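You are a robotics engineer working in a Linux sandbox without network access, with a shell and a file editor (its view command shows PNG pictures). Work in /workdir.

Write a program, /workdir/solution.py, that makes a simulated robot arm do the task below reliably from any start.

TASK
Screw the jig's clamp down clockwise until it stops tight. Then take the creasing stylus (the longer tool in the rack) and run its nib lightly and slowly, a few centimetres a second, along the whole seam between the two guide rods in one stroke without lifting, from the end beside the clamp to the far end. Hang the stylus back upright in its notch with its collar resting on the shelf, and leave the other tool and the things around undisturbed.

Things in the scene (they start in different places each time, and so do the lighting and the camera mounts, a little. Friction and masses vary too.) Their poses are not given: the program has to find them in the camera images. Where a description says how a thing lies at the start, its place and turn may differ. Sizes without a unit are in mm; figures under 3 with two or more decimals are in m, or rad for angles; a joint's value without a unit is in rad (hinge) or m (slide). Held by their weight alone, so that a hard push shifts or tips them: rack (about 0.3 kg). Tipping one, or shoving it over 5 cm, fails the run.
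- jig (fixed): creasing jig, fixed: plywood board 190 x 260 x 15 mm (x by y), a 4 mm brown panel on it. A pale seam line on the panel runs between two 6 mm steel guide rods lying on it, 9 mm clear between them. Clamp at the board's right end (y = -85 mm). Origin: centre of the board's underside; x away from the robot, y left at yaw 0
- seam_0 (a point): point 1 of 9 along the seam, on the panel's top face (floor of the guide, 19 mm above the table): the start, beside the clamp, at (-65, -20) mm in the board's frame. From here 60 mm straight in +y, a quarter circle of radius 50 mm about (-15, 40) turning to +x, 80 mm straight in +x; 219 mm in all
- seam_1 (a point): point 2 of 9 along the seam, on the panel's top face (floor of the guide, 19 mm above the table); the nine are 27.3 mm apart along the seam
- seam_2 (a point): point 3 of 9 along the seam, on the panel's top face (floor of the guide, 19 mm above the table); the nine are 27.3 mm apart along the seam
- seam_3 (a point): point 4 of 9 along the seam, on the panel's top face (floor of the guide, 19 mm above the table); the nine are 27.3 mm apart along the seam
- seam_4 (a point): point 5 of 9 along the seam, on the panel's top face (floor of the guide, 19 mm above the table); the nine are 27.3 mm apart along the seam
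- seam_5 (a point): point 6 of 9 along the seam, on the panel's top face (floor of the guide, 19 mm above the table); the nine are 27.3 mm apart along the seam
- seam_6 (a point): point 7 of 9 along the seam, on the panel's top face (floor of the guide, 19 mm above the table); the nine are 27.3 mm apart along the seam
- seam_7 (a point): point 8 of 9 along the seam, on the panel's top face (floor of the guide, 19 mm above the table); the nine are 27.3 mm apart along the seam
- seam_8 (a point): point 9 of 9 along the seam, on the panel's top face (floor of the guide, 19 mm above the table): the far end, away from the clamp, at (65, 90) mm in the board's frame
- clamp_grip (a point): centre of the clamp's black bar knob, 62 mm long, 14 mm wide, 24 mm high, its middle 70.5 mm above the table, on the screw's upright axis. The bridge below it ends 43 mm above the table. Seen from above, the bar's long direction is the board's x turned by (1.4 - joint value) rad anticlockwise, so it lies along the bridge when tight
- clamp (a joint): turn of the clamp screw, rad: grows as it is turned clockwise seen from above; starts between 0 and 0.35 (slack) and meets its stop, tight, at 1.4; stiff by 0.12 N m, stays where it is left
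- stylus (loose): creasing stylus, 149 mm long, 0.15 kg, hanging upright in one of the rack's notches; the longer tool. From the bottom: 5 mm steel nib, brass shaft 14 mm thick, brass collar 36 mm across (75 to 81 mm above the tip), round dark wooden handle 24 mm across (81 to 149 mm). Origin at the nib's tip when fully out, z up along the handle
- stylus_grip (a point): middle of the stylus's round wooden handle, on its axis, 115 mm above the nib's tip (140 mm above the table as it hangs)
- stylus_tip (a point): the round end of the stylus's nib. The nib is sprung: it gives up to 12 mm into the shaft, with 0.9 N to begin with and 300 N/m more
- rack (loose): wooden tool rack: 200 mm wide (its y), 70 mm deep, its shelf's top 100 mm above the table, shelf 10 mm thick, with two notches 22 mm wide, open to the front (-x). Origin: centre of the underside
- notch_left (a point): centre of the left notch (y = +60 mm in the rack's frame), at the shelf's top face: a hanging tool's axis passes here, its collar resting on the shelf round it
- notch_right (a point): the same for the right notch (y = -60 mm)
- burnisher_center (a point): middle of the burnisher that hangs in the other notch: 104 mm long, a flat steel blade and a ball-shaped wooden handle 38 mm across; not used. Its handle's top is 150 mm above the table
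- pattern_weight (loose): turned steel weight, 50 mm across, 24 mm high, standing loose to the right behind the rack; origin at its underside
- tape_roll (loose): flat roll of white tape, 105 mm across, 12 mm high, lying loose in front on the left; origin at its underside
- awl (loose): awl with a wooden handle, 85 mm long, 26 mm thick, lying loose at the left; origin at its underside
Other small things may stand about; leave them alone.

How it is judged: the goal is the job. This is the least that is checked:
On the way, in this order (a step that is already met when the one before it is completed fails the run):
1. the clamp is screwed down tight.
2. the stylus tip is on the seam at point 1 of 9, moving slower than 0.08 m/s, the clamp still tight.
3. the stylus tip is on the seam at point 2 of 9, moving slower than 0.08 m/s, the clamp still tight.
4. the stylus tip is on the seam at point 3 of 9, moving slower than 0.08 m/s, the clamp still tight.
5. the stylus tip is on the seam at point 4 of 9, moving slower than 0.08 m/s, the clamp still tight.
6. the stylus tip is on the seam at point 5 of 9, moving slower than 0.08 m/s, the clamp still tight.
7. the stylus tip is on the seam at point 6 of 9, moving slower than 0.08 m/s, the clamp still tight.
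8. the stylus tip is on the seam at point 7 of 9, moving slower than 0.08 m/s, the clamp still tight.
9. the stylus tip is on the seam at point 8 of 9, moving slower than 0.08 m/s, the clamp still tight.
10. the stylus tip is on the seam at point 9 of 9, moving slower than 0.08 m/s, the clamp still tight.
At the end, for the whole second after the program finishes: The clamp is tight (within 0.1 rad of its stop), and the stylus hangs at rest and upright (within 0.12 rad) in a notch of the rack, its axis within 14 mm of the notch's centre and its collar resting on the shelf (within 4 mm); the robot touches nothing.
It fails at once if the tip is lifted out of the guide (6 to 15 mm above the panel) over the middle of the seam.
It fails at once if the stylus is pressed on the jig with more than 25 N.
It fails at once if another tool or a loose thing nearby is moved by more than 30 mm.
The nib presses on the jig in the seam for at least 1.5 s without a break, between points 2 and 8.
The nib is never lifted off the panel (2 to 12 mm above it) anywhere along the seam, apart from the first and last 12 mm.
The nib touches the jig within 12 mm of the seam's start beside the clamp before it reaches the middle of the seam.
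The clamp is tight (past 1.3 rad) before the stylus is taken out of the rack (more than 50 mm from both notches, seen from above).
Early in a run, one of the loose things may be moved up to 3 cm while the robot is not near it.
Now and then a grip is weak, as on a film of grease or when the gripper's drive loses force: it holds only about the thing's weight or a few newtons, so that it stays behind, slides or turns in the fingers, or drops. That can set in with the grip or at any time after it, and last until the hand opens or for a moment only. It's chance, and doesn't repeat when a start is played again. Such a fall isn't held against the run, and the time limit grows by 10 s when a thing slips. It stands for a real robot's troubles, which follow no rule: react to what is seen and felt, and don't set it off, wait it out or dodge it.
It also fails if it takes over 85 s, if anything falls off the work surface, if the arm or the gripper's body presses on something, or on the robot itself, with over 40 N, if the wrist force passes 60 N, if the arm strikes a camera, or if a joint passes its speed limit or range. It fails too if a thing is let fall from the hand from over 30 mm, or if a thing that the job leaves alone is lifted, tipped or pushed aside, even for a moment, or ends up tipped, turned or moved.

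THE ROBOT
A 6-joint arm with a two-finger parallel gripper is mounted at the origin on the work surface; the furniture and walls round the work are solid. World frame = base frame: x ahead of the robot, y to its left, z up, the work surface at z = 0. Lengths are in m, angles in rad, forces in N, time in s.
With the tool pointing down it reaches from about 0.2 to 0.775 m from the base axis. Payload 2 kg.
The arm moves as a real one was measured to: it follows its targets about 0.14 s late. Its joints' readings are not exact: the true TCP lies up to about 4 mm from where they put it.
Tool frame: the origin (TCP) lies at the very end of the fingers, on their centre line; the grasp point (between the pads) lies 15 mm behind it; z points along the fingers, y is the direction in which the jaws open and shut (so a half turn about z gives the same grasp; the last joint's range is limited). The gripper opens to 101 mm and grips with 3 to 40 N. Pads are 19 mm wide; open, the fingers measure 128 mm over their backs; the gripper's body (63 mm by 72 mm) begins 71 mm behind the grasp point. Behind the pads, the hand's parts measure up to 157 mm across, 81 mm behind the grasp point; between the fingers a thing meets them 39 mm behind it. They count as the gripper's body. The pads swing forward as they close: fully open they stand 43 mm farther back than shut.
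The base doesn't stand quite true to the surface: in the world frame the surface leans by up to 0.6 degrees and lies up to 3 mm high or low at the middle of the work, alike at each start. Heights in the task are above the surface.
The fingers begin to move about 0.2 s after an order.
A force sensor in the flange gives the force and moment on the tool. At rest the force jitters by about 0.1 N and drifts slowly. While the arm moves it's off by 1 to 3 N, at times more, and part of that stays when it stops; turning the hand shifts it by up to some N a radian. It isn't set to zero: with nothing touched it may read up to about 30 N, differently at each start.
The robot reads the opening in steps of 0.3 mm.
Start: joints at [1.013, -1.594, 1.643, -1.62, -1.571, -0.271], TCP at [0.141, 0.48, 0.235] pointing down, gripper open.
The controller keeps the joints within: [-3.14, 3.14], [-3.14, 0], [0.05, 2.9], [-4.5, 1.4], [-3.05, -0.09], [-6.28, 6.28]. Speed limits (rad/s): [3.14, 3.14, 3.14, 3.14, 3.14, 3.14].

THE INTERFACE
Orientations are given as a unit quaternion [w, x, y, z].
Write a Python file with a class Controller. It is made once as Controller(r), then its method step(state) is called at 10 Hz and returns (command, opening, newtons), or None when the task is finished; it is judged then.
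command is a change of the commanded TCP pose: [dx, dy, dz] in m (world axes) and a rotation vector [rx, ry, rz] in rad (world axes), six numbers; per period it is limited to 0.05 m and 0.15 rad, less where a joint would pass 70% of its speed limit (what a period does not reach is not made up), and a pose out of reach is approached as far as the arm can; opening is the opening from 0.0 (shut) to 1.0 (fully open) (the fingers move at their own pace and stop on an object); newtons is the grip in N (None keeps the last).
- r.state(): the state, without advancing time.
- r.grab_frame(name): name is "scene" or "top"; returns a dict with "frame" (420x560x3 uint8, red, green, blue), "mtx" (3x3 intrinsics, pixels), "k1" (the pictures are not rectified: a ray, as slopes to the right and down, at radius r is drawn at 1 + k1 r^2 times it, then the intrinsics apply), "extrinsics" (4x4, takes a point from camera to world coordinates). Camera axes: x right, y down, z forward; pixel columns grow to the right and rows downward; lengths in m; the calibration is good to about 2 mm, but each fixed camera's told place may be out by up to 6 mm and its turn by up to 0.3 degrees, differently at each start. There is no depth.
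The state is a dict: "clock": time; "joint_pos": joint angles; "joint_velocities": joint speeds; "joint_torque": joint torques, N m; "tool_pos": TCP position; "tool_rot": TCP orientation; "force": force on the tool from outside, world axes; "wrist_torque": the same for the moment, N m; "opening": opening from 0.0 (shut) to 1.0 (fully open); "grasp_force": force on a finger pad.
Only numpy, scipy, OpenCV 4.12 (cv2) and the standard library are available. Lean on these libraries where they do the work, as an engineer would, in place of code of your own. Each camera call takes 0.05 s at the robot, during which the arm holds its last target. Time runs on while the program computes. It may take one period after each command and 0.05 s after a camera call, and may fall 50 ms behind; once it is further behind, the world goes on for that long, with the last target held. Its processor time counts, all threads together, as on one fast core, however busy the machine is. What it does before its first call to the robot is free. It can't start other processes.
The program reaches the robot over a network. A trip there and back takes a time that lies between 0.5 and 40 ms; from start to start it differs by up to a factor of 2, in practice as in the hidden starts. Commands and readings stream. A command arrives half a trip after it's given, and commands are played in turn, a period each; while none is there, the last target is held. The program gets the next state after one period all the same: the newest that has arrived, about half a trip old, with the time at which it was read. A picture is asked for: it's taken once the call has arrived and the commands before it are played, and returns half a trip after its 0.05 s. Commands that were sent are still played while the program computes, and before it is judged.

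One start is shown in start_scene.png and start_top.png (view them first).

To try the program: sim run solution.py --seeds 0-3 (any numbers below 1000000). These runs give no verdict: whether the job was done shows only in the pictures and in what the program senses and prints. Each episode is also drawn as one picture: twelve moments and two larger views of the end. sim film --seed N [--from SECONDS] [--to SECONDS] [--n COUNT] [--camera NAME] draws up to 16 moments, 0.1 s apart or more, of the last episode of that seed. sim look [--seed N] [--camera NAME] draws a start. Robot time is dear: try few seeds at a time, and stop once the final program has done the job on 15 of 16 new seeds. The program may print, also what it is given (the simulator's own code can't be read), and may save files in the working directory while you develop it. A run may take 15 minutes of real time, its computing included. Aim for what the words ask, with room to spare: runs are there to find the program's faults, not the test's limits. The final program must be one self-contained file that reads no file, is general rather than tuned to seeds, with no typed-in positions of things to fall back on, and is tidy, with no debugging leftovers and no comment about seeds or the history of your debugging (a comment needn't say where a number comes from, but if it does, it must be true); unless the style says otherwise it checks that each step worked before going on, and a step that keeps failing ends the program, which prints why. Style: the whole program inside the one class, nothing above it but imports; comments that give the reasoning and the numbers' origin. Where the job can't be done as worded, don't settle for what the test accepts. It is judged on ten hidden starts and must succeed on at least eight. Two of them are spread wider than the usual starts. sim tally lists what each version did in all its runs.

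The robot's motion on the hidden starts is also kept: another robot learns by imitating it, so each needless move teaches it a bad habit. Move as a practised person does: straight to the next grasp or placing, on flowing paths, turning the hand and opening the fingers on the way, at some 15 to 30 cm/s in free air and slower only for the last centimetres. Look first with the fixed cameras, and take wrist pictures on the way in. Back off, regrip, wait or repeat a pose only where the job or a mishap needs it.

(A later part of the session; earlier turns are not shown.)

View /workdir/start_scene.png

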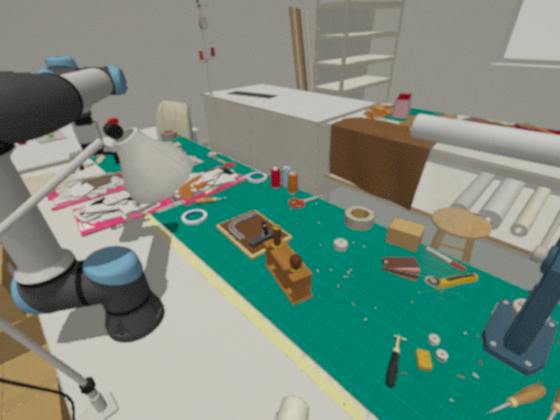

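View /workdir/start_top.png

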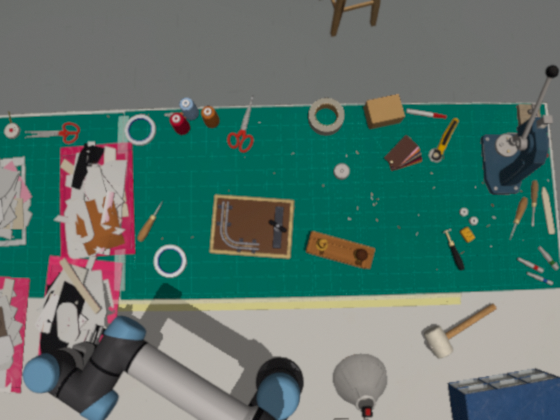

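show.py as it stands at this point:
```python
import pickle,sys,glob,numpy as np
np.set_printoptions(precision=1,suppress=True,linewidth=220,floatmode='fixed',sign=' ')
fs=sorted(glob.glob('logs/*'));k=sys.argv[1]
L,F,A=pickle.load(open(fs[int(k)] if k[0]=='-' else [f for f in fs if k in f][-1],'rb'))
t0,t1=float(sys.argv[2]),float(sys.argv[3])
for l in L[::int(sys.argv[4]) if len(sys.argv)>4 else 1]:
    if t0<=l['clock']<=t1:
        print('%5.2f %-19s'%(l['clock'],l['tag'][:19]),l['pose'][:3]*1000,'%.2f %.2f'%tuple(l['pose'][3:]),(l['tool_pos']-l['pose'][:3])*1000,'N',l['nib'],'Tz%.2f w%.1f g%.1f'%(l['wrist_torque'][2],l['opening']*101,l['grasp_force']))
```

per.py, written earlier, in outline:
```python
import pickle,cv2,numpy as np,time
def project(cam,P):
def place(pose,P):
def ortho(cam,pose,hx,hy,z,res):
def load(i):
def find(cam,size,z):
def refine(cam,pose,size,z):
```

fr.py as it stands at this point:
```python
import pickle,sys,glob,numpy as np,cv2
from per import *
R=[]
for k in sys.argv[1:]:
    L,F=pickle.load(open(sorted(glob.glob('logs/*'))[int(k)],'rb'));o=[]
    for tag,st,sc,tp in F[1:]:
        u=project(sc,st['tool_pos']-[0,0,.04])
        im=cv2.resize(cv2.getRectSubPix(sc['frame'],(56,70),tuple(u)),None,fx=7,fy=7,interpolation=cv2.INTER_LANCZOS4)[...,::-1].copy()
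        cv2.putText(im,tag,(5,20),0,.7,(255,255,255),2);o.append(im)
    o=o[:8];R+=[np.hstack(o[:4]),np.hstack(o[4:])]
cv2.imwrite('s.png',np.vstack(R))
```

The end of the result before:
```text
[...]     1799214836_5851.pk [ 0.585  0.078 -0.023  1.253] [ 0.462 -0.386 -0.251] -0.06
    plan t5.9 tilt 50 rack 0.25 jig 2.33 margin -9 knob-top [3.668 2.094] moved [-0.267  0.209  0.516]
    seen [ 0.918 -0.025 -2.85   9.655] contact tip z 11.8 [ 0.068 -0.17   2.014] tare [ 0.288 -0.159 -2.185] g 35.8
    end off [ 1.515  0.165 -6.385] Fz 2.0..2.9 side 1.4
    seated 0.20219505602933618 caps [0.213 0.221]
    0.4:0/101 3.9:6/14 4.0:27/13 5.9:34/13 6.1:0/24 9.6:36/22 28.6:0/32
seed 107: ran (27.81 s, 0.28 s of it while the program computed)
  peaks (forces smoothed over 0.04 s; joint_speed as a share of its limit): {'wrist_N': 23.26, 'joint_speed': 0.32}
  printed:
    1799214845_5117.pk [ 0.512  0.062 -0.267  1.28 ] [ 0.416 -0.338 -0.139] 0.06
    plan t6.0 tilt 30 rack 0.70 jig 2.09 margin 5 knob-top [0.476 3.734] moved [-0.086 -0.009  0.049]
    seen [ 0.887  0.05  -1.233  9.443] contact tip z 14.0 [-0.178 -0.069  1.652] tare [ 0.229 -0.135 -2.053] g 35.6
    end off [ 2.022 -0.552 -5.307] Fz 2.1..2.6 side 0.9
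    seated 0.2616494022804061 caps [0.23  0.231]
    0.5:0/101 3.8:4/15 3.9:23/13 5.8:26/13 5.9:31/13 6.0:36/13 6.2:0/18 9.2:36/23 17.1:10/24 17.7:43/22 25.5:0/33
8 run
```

```bash
cd /workdir; python3 show.py _4979 8.3 15; python3 show.py _4988 12.5 15;python3 show.py _5117 16.8 18.2; python3 show.py _5117 24.2 26; cat > fr.py <<'E'
import pickle,sys,glob,numpy as np,cv2
from per import *
R=[]
for k in sys.argv[1:]:
    L,F,A=pickle.load(open([f for f in sorted(glob.glob('logs/*')) if k in f][-1],'rb'));o=[]
    for tag,n,v,st,pose,at in F[3:]:
        if n!='scene':continue
        u=project(v,st['tool_pos']-[0,0,.04])
        im=cv2.resize(cv2.getRectSubPix(v['frame'],(70,80),tuple(u)),None,fx=6,fy=6,interpolation=cv2.INTER_LANCZOS4)[...,::-1].copy()
        cv2.putText(im,tag+'%.1f'%st['clock'],(5,20),0,.6,(255,255,255),2);o.append(im)
    o=(o+[o[0]*0]*4)[:4];R+=[np.hstack(o)]
cv2.imwrite('s.png',np.vstack(R))
E
python3 fr.py _4979 _5667; sim film --seed 101 --from 8.6 --to 10.6 --n 4
```

View /workdir/s.png

```text
 8.38 run/take_from/glide [ 374.4 -345.4  184.0] 1.00 0.87 [  6.1  12.1  27.5] N [-0.2  1.5  6.5] Tz-0.58 w50.6 g0.0
 8.48 run/take_from/glide [ 374.4 -345.4  165.3] 1.00 0.87 [  2.2   3.6  27.2] N [-0.5 -5.2 -5.4] Tz-0.55 w50.6 g0.0
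 8.58 run/take_from/glide [ 374.4 -345.4  152.3] 1.00 0.87 [  0.7   0.9  21.2] N [-0.4 -4.7 -6.2] Tz-0.55 w50.6 g0.0
 8.68 run/take_from/glide [ 374.4 -345.4  143.1] 1.00 0.87 [  0.2   0.2  15.4] N [-0.3 -3.5 -4.8] Tz-0.56 w50.6 g0.0
 8.78 run/take_from/glide [ 374.4 -345.4  136.7] 1.00 0.87 [  0.0   0.1  10.9] N [-0.2 -2.5 -3.6] Tz-0.53 w50.6 g0.0
 8.88 run/take_from/glide [ 374.4 -345.4  135.1] 1.00 0.87 [-0.0  0.0  5.1] N [-0.2 -3.2 -4.6] Tz-0.55 w50.6 g0.0
 8.98 run/take_from/grip_ [ 374.4 -345.4  135.1] 1.00 0.87 [-0.0  0.0  1.5] N [-0.1 -2.1 -3.0] Tz-0.55 w50.6 g0.0
 9.08 run/take_from/grip_ [ 374.4 -345.4  135.1] 1.00 0.87 [-0.0  0.0  0.3] N [-0.1 -0.6 -0.8] Tz-0.55 w50.6 g0.0
 9.18 run/take_from/grip_ [ 374.4 -345.4  135.1] 1.00 0.87 [-0.0  0.0  0.1] N [-0.0 -0.2 -0.2] Tz-0.52 w40.1 g0.0
 9.28 run/take_from/grip_ [ 374.4 -345.4  135.1] 1.00 0.87 [ 0.0 -0.0  0.1] N [ 0.5 -0.4  0.3] Tz-0.34 w27.6 g0.2
 9.38 run/take_from/grip_ [ 374.4 -345.4  135.1] 1.00 0.87 [ 0.1 -0.1  0.3] N [ 0.0  0.8  3.5] Tz-0.58 w21.3 g36.0
 9.48 run/take_from/grip_ [ 374.4 -345.4  135.1] 1.00 0.87 [ 0.1 -0.2  0.3] N [ 0.0  0.5  3.3] Tz-0.57 w21.3 g36.0
 9.58 run/carry_to_/carry [ 374.4 -345.4  141.1] 1.00 0.87 [-0.0  0.0 -5.4] N [-0.2 -3.1 -6.4] Tz-0.52 w21.3 g35.7
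 9.68 run/carry_to_/carry [ 374.4 -345.4  153.1] 1.00 0.87 [ -0.1   0.1 -13.4] N [-0.3 -4.2 -7.6] Tz-0.56 w21.3 g35.7
 9.78 run/carry_to_/carry [ 374.4 -345.4  171.1] 1.00 0.87 [ -0.1   0.1 -21.8] N [-0.3 -4.1 -7.5] Tz-0.55 w21.3 g35.7
 9.88 run/carry_to_/carry [ 374.4 -345.4  195.1] 1.00 0.87 [  0.1   0.0 -30.2] N [-0.3 -3.7 -7.1] Tz-0.55 w21.3 g35.7
 9.98 run/carry_to_/carry [ 374.4 -345.2  221.1] 1.00 0.87 [  0.3  -0.2 -35.0] N [-0.3 -1.5 -3.7] Tz-0.57 w21.3 g35.7
10.08 run/carry_to_/carry [ 375.6 -338.8  245.2] 1.03 0.87 [ -0.6  -6.1 -34.7] N [-0.6 -2.5 -3.6] Tz-0.50 w21.3 g35.7
10.18 run/carry_to_/carry [ 378.8 -321.7  257.0] 1.09 0.87 [ -2.7 -18.2 -22.9] N [-0.8 -1.2  0.4] Tz-0.44 w21.3 g35.7
10.28 run/carry_to_/carry [ 382.4 -302.0  256.8] 1.17 0.87 [ -4.0 -25.1  -7.2] N [-0.4  3.9  6.2] Tz-0.47 w21.3 g35.7
10.38 run/carry_to_/carry [ 386.0 -282.3  255.4] 1.24 0.87 [ -4.4 -27.0  -0.4] N [-0.3  2.3  2.4] Tz-0.53 w21.3 g35.7
10.48 run/carry_to_/carry [ 389.6 -262.6  253.9] 1.32 0.87 [ -4.6 -27.4   1.4] N [-0.2  0.9  0.0] Tz-0.53 w21.3 g35.7
10.58 run/carry_to_/carry [ 393.2 -242.9  252.4] 1.39 0.87 [ -4.6 -27.5   1.8] N [-0.1  0.6 -0.6] Tz-0.52 w21.3 g35.7
10.68 run/carry_to_/carry [ 396.8 -223.2  250.9] 1.47 0.87 [ -4.7 -27.6   1.9] N [-0.1  0.5 -0.7] Tz-0.53 w21.3 g35.7
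10.78 run/carry_to_/carry [ 400.5 -203.5  249.5] 1.54 0.87 [ -4.7 -27.6   1.9] N [-0.2  0.6 -0.6] Tz-0.50 w21.3 g35.7
10.88 run/carry_to_/carry [ 404.1 -183.8  248.0] 1.62 0.87 [ -4.7 -27.6   1.9] N [-0.3  0.7 -0.6] Tz-0.42 w21.3 g35.7
10.98 run/carry_to_/carry [ 407.7 -164.1  246.5] 1.69 0.87 [ -4.7 -27.6   1.9] N [-0.4  0.7 -0.5] Tz-0.41 w21.3 g35.7
11.08 run/carry_to_/carry [ 411.3 -144.4  245.0] 1.77 0.87 [ -4.7 -27.6   1.9] N [-0.5  0.9 -0.4] Tz-0.42 w21.3 g35.7
11.18 run/carry_to_/carry [ 414.9 -124.7  243.6] 1.84 0.87 [ -4.7 -27.6   1.9] N [-0.6  1.0 -0.2] Tz-0.31 w21.3 g35.7
11.28 run/carry_to_/carry [ 418.5 -105.0  242.1] 1.92 0.87 [ -4.7 -27.7   1.9] N [-0.9  1.1 -0.1] Tz-0.28 w21.3 g35.7
11.38 run/carry_to_/carry [422.2 -85.3 240.6] 1.99 0.87 [ -4.8 -27.7   1.8] N [-0.9  1.1  0.0] Tz-0.26 w21.3 g35.7
11.48 run/carry_to_/carry [425.8 -65.6 239.2] 2.07 0.87 [ -4.8 -27.7   1.8] N [-1.1  1.2  0.1] Tz-0.19 w21.3 g35.7
11.58 run/carry_to_/carry [429.4 -45.9 237.7] 2.14 0.87 [ -4.8 -27.7   1.8] N [-1.4  1.2  0.3] Tz-0.19 w21.3 g35.7
11.68 run/carry_to_/carry [433.0 -26.2 236.2] 2.22 0.87 [ -4.8 -27.7   1.8] N [-1.4  1.2  0.3] Tz-0.07 w21.3 g35.7
11.78 run/carry_to_/carry [436.6  -6.5 234.7] 2.29 0.87 [ -4.8 -27.7   1.7] N [-1.6  1.1  0.4] Tz-0.08 w21.3 g35.7
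11.88 run/carry_to_/carry [ 440.2   13.2  233.3] 2.37 0.87 [ -4.8 -27.8   1.7] N [-1.7  1.1  0.4] Tz-0.03 w21.3 g35.7
11.98 run/carry_to_/carry [ 443.8   32.8  230.3] 2.44 0.87 [ -4.8 -27.6   3.1] N [-3.1  1.8  1.9] Tz0.04 w21.3 g35.7
12.08 run/carry_to_/carry [ 446.8   49.1  216.5] 2.50 0.87 [ -4.1 -24.6  13.5] N [-12.6   6.6  11.8] Tz0.13 w21.3 g35.7
12.18 run/carry_to_/carry [ 447.9   55.1  196.9] 2.53 0.87 [ -2.1 -14.0  23.1] N [-13.5   7.3  12.3] Tz0.22 w21.3 g35.7
12.28 run/carry_to_/carry [ 448.1   55.8  182.0] 2.53 0.87 [-0.5 -5.0 21.9] N [-2.0  1.9  0.4] Tz0.17 w21.3 g35.7
12.38 run/carry_to_/carry [ 448.1   55.8  171.5] 2.53 0.87 [-0.0 -1.3 16.8] N [ 3.8 -1.0 -5.3] Tz0.21 w21.3 g35.7
12.48 run/carry_to_/carry [ 448.1   55.8  164.2] 2.53 0.87 [ 0.0 -0.3 12.1] N [ 4.7 -1.7 -6.1] Tz0.19 w21.3 g35.7
12.58 run/carry_to_/carry [ 448.1   55.8  159.0] 2.53 0.87 [-0.0 -0.0  8.5] N [ 4.1 -1.5 -5.3] Tz0.16 w21.3 g35.7
12.68 run/carry_to_/carry [ 448.1   55.8  157.1] 2.53 0.87 [-0.1 -0.0  4.4] N [ 5.2 -2.0 -6.5] Tz0.16 w21.3 g35.7
12.78 run/carry_to_       [ 448.1   55.8  157.1] 2.53 0.87 [-0.1  0.0  1.2] N [ 4.1 -1.6 -5.4] Tz0.13 w21.3 g35.7
12.95 run/carry_to_       [ 448.1   55.8  157.1] 2.53 0.87 [-0.1  0.0 -0.1] N [ 0.5 -0.2 -1.8] Tz0.18 w21.3 g35.7
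13.05 run/touch_dow       [ 448.1   55.8  154.9] 2.53 0.87 [-0.1  0.0  1.9] N [-2.7  1.1  1.4] Tz0.16 w21.3 g35.7
13.15 run/touch_dow       [ 448.1   55.8  152.7] 2.53 0.87 [-0.0  0.0  2.6] N [-1.2  0.5 -0.1] Tz0.14 w21.3 g35.7
13.25 run/touch_dow       [ 448.1   55.8  150.5] 2.53 0.87 [-0.1  0.0  2.9] N [-0.4  0.2 -0.9] Tz0.17 w21.3 g35.7
13.35 run/touch_dow       [ 448.1   55.8  148.3] 2.53 0.87 [-0.1  0.0  2.9] N [-0.1  0.1 -1.2] Tz0.14 w21.3 g35.7
13.45 run/touch_dow/wait  [ 448.1   55.8  148.3] 2.53 0.87 [-0.1  0.0  0.9] N [ 2.7 -1.1 -4.0] Tz0.15 w21.3 g35.7
13.55 run/touch_dow/wait  [ 448.1   55.8  148.3] 2.53 0.87 [-0.1  0.0  0.1] N [ 1.1 -0.5 -2.4] Tz0.17 w21.3 g35.7
13.65 run/stroke/stroke   [ 447.9   56.6  148.0] 2.53 0.87 [ 0.0 -0.7  0.1] N [ 0.4 -0.2 -1.6] Tz0.15 w21.3 g35.7
13.75 run/stroke/stroke   [ 447.7   58.2  147.7] 2.53 0.87 [ 0.2 -1.7  0.2] N [ 0.7 -0.3 -1.8] Tz0.18 w21.3 g35.7
13.85 run/stroke/stroke   [ 447.3   60.6  147.4] 2.53 0.87 [ 0.4 -2.8  0.2] N [ 0.8 -0.4 -1.9] Tz0.16 w21.3 g35.7
13.95 run/stroke/stroke   [ 446.7   63.7  147.1] 2.53 0.87 [ 0.6 -3.9  0.2] N [ 0.7 -0.3 -1.9] Tz0.15 w21.3 g35.7
14.05 run/stroke/stroke   [ 446.1   67.2  146.8] 2.53 0.87 [ 0.7 -4.6  0.2] N [ 0.2 -0.1 -1.5] Tz0.16 w21.3 g35.7
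14.15 run/stroke/stroke   [ 445.5   70.6  146.5] 2.53 0.87 [ 0.8 -4.8  0.2] N [-0.2  0.0 -1.1] Tz0.17 w21.3 g35.7
14.25 run/stroke/stroke   [ 444.9   74.1  146.2] 2.53 0.87 [ 0.8 -4.8  0.2] N [-0.2  0.1 -1.1] Tz0.18 w21.3 g35.7
14.35 run/stroke/stroke   [ 444.3   77.5  145.9] 2.53 0.87 [ 0.8 -4.8  0.2] N [-0.3  0.1 -1.0] Tz0.19 w21.3 g35.7
14.45 run/stroke/stroke   [ 443.7   81.0  145.6] 2.53 0.87 [ 0.8 -4.8  0.2] N [-0.2  0.1 -1.1] Tz0.20 w21.3 g35.7
14.55 run/stroke/stroke   [ 443.1   84.4  145.3] 2.53 0.87 [ 0.8 -4.8  0.2] N [-0.3  0.1 -1.0] Tz0.16 w21.3 g35.7
14.65 run/stroke/stroke   [ 442.5   87.9  145.0] 2.53 0.87 [ 0.8 -4.8  0.2] N [-0.3  0.1 -1.1] Tz0.21 w21.3 g35.7
14.75 run/stroke/stroke   [ 441.9   91.3  144.7] 2.53 0.87 [ 0.8 -4.8  0.2] N [-0.3  0.1 -1.1] Tz0.17 w21.3 g35.7
14.85 run/stroke/stroke   [ 441.3   94.8  144.4] 2.53 0.87 [ 0.8 -4.8  0.2] N [-0.3  0.1 -1.0] Tz0.21 w21.3 g35.7
14.95 run/stroke/stroke   [ 440.7   98.2  144.1] 2.53 0.87 [ 0.8 -4.8  0.2] N [-0.2  0.1 -1.1] Tz0.17 w21.3 g35.7
12.55 run/carry_to_/carry [ 432.9  111.0  171.0] -0.57 0.52 [ 0.4 -2.7 20.4] N [-0.2  1.3 -5.2] Tz-0.05 w22.8 g35.9
12.65 run/carry_to_/carry [ 432.9  111.0  162.7] -0.57 0.52 [ 0.1 -0.7 15.0] N [-0.3  0.8 -6.0] Tz-0.04 w22.8 g35.9
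12.75 run/carry_to_/carry [ 432.9  111.0  156.9] -0.57 0.52 [-0.0 -0.2 10.7] N [-0.2  0.5 -5.1] Tz-0.01 w22.8 g35.9
12.85 run/carry_to_/carry [ 432.9  111.0  153.3] -0.57 0.52 [-0.0 -0.1  7.0] N [-0.2  0.4 -4.5] Tz0.01 w22.8 g35.9
12.95 run/carry_to_       [ 432.9  111.0  153.3] -0.57 0.52 [-0.1 -0.0  2.4] N [-0.2  0.5 -5.5] Tz-0.01 w22.8 g35.9
13.12 run/carry_to_       [ 432.9  111.0  153.3] -0.57 0.52 [-0.0 -0.0  0.2] N [-0.0  0.1 -1.8] Tz-0.00 w22.8 g35.9
13.22 run/touch_dow       [ 432.9  111.0  151.1] -0.57 0.52 [ 0.0 -0.0  2.1] N [ 0.1 -0.2  0.6] Tz-0.01 w22.8 g35.9
13.32 run/touch_dow       [ 432.9  111.0  148.9] -0.57 0.52 [ 0.0 -0.0  2.9] N [ 0.1 -0.1 -0.6] Tz-0.01 w22.8 g35.9
13.42 run/touch_dow       [ 432.9  111.0  146.7] -0.57 0.52 [ 0.0 -0.0  3.1] N [ 0.0 -0.0 -1.1] Tz-0.02 w22.8 g35.9
13.52 run/touch_dow       [ 432.9  111.0  144.5] -0.57 0.52 [-0.0 -0.0  3.2] N [-0.0  0.0 -1.2] Tz0.00 w22.8 g35.9
13.62 run/touch_dow/wait  [ 432.9  111.0  144.5] -0.57 0.52 [-0.0 -0.0  1.1] N [-0.1  0.2 -3.2] Tz-0.01 w22.8 g35.9
13.72 run/touch_dow/wait  [ 432.9  111.0  144.5] -0.57 0.52 [-0.0 -0.0  0.2] N [-0.0  0.1 -2.0] Tz0.02 w22.8 g35.9
13.82 run/stroke/stroke   [ 432.7  111.8  144.2] -0.57 0.52 [ 0.1 -0.7  0.3] N [ 0.0 -0.1 -1.2] Tz0.02 w22.8 g35.9
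13.92 run/stroke/stroke   [ 432.3  113.4  143.9] -0.57 0.52 [ 0.4 -1.8  0.4] N [ 0.0 -0.1 -1.2] Tz0.02 w22.8 g35.9
14.02 run/stroke/stroke   [ 431.8  115.7  143.6] -0.57 0.52 [ 0.6 -2.9  0.4] N [ 0.0 -0.2 -1.3] Tz-0.00 w22.8 g35.9
14.12 run/stroke/stroke   [ 431.1  118.9  143.3] -0.57 0.52 [ 0.9 -4.1  0.4] N [ 0.0 -0.1 -1.2] Tz0.00 w22.8 g35.9
14.22 run/stroke/stroke   [ 430.4  122.3  143.0] -0.57 0.52 [ 1.1 -4.8  0.4] N [ 0.0 -0.1 -1.2] Tz0.02 w22.8 g35.9
14.32 run/stroke/stroke   [ 429.6  125.7  142.7] -0.57 0.52 [ 1.1 -5.0  0.4] N [ 0.0 -0.0 -1.3] Tz-0.02 w22.8 g35.9
14.42 run/stroke/stroke   [ 428.9  129.1  142.4] -0.57 0.52 [ 1.1 -5.1  0.4] N [ 0.0  0.0 -1.3] Tz0.01 w22.8 g35.9
14.52 run/stroke/stroke   [ 428.1  132.5  142.1] -0.57 0.52 [ 1.1 -5.1  0.4] N [-0.0  0.0 -1.2] Tz0.02 w22.8 g35.9
14.62 run/stroke/stroke   [ 427.4  135.9  141.8] -0.57 0.52 [ 1.1 -5.1  0.4] N [-0.0 -0.0 -1.2] Tz0.03 w22.8 g35.9
14.72 run/stroke/stroke   [ 426.6  139.4  141.5] -0.57 0.52 [ 1.1 -5.1  0.4] N [ 0.0  0.0 -1.2] Tz0.00 w22.8 g35.9
14.82 run/stroke/stroke   [ 425.9  142.8  141.2] -0.57 0.52 [ 1.1 -5.1  0.4] N [-0.0  0.0 -1.2] Tz0.01 w22.8 g35.9
14.92 run/stroke/stroke   [ 425.1  146.2  140.9] -0.57 0.52 [ 1.1 -5.1  0.4] N [ 0.0  0.0 -1.2] Tz0.01 w22.8 g35.9
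16.82 run/stroke/stroke   [ 477.6  136.3  121.0] 2.09 0.52 [-3.3 -3.7 -0.1] N [-0.6 -0.4  0.3] Tz0.08 w22.8 g35.6
16.93 run/stroke/stroke   [ 480.2  138.7  121.1] 2.09 0.52 [-3.6 -3.5 -0.1] N [-0.5 -0.4  0.3] Tz0.11 w22.8 g35.6
17.02 run/stroke/stroke   [ 482.9  140.9  121.1] 2.09 0.52 [-3.8 -3.2 -0.0] N [-0.6 -0.3  0.3] Tz0.13 w22.8 g35.6
17.12 run/stroke/stroke   [ 485.8  142.8  121.1] 2.09 0.52 [-4.0 -2.9 -0.0] N [-0.5 -0.2  0.2] Tz0.11 w23.7 g10.3
17.23 run/stroke/stroke   [ 488.8  144.6  121.1] 2.09 0.52 [-4.2 -2.7 -0.0] N [-0.7 -0.2  0.2] Tz0.10 w23.7 g9.6
17.32 run/stroke/stroke   [ 492.0  146.2  121.0] 2.09 0.52 [-4.4 -2.4 -0.0] N [-0.6 -0.2  0.2] Tz0.10 w23.7 g9.6
17.43 run/stroke/stroke   [ 495.2  147.5  121.0] 2.09 0.52 [-4.6 -2.0 -0.0] N [-0.6 -0.2  0.1] Tz0.11 w23.7 g9.6
17.52 run/stroke/stroke   [ 498.5  148.6  121.0] 2.09 0.52 [-4.7 -1.7  0.0] N [-0.6 -0.2  0.1] Tz0.13 w23.7 g9.6
17.62 run/stroke/stroke   [ 501.9  149.4  120.9] 2.09 0.52 [-4.8 -1.4  0.0] N [-0.6 -0.2  0.1] Tz0.10 w23.7 g9.6
17.73 run/stroke/stroke   [ 505.4  150.1  120.9] 2.09 0.52 [-4.9 -1.1  0.0] N [-0.7 -0.1  0.2] Tz0.12 w22.5 g43.3
17.82 run/stroke/stroke   [ 508.8  150.5  120.9] 2.09 0.52 [-4.9 -0.7  0.0] N [-0.7 -0.1  0.3] Tz0.09 w22.5 g43.3
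17.93 run/stroke/stroke   [ 512.3  150.6  120.9] 2.09 0.52 [-5.0 -0.4 -0.0] N [-0.6 -0.1  0.1] Tz0.09 w22.5 g43.3
18.02 run/stroke/stroke   [ 515.8  150.5  120.8] 2.09 0.52 [-5.0 -0.0 -0.0] N [-0.7 -0.0  0.2] Tz0.13 w22.5 g43.3
18.12 run/stroke/stroke   [ 519.3  150.1  120.8] 2.09 0.52 [-5.0  0.4 -0.0] N [-0.6  0.0  0.2] Tz0.10 w22.5 g43.3
24.23 run/hang_styl/carry [ 418.2 -279.9  151.3] 0.70 0.52 [-0.1  0.1  4.7] N [-0.2 -1.1 -4.9] Tz-0.08 w22.5 g43.2
24.32 run/hang_styl       [ 418.2 -279.9  148.3] 0.70 0.52 [-0.0  0.1  4.1] N [ 0.0 -0.1 -1.7] Tz-0.05 w22.5 g43.2
24.43 run/hang_styl       [ 418.2 -279.9  145.3] 0.70 0.52 [-0.0  0.1  4.1] N [-0.0 -0.0 -1.7] Tz-0.06 w22.5 g43.2
24.52 run/hang_styl       [ 418.2 -279.9  142.3] 0.70 0.52 [-0.0  0.1  4.1] N [-0.0 -0.1 -1.6] Tz-0.08 w22.5 g43.2
24.62 run/hang_styl       [ 418.2 -279.9  139.3] 0.70 0.52 [-0.0  0.1  4.1] N [ 0.0 -0.0 -1.6] Tz-0.06 w22.5 g43.2
24.73 run/hang_styl       [ 418.2 -279.9  136.3] 0.70 0.52 [-0.0  0.1  4.1] N [-0.0 -0.0 -1.6] Tz-0.06 w22.5 g43.2
24.82 run/hang_styl       [ 418.2 -279.9  134.3] 0.70 0.52 [-0.1  0.1  3.2] N [-0.1 -0.3 -2.4] Tz-0.06 w22.5 g43.2
24.93 run/hang_styl       [ 418.2 -279.9  133.1] 0.70 0.52 [-0.1  0.1  2.0] N [ 0.0 -0.3 -2.5] Tz-0.07 w22.5 g43.2
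25.02 run/hang_styl       [ 418.2 -279.9  132.1] 0.70 0.52 [-0.1  0.1  1.5] N [-0.0 -0.1 -2.0] Tz-0.06 w22.5 g43.2
25.12 run/hang_styl       [ 418.2 -279.9  131.1] 0.70 0.52 [-0.0  0.1  1.3] N [ 0.0 -0.1 -1.7] Tz-0.09 w22.5 g43.2
25.23 run/hang_styl       [ 418.2 -279.9  130.1] 0.70 0.52 [-0.0 -0.0  1.5] N [-0.4  1.7  7.0] Tz-0.39 w22.5 g43.9
25.32 run/hang_styl/wait  [ 418.2 -279.9  131.5] 0.70 0.52 [ 0.1 -0.3 -0.1] N [-0.9  2.2 11.1] Tz-0.59 w22.5 g44.5
25.43 run/hang_styl/wait  [ 418.2 -279.9  131.5] 0.70 0.52 [ 0.0 -0.2  0.0] N [-0.3 -0.3  2.4] Tz-0.05 w22.5 g43.6
25.52 run/hang_styl/wait  [ 418.2 -279.9  131.5] 0.70 0.52 [ 0.0  0.0 -0.1] N [ 0.0 -0.0 -0.0] Tz-0.05 w32.7 g0.0
25.62 run/hang_styl/wait  [ 418.2 -279.9  131.5] 0.70 0.52 [-0.0  0.0 -0.0] N [-0.0  0.0  0.0] Tz-0.06 w45.5 g0.0
25.73 run/hang_styl/glide [ 418.2 -279.9  137.5] 0.70 0.52 [-0.1  0.1 -5.5] N [-0.1 -1.6 -4.7] Tz-0.06 w50.3 g0.0
25.82 run/hang_styl/glide [ 418.2 -279.9  149.5] 0.70 0.52 [ -0.1   0.1 -13.3] N [-0.3 -2.1 -6.2] Tz-0.08 w50.6 g0.0
25.93 run/hang_styl/glide [ 418.2 -279.9  167.5] 0.70 0.52 [ -0.1   0.1 -21.6] N [-0.3 -2.2 -6.3] Tz-0.05 w50.6 g0.0
picture: /workdir/pics/part_1_101.png
```

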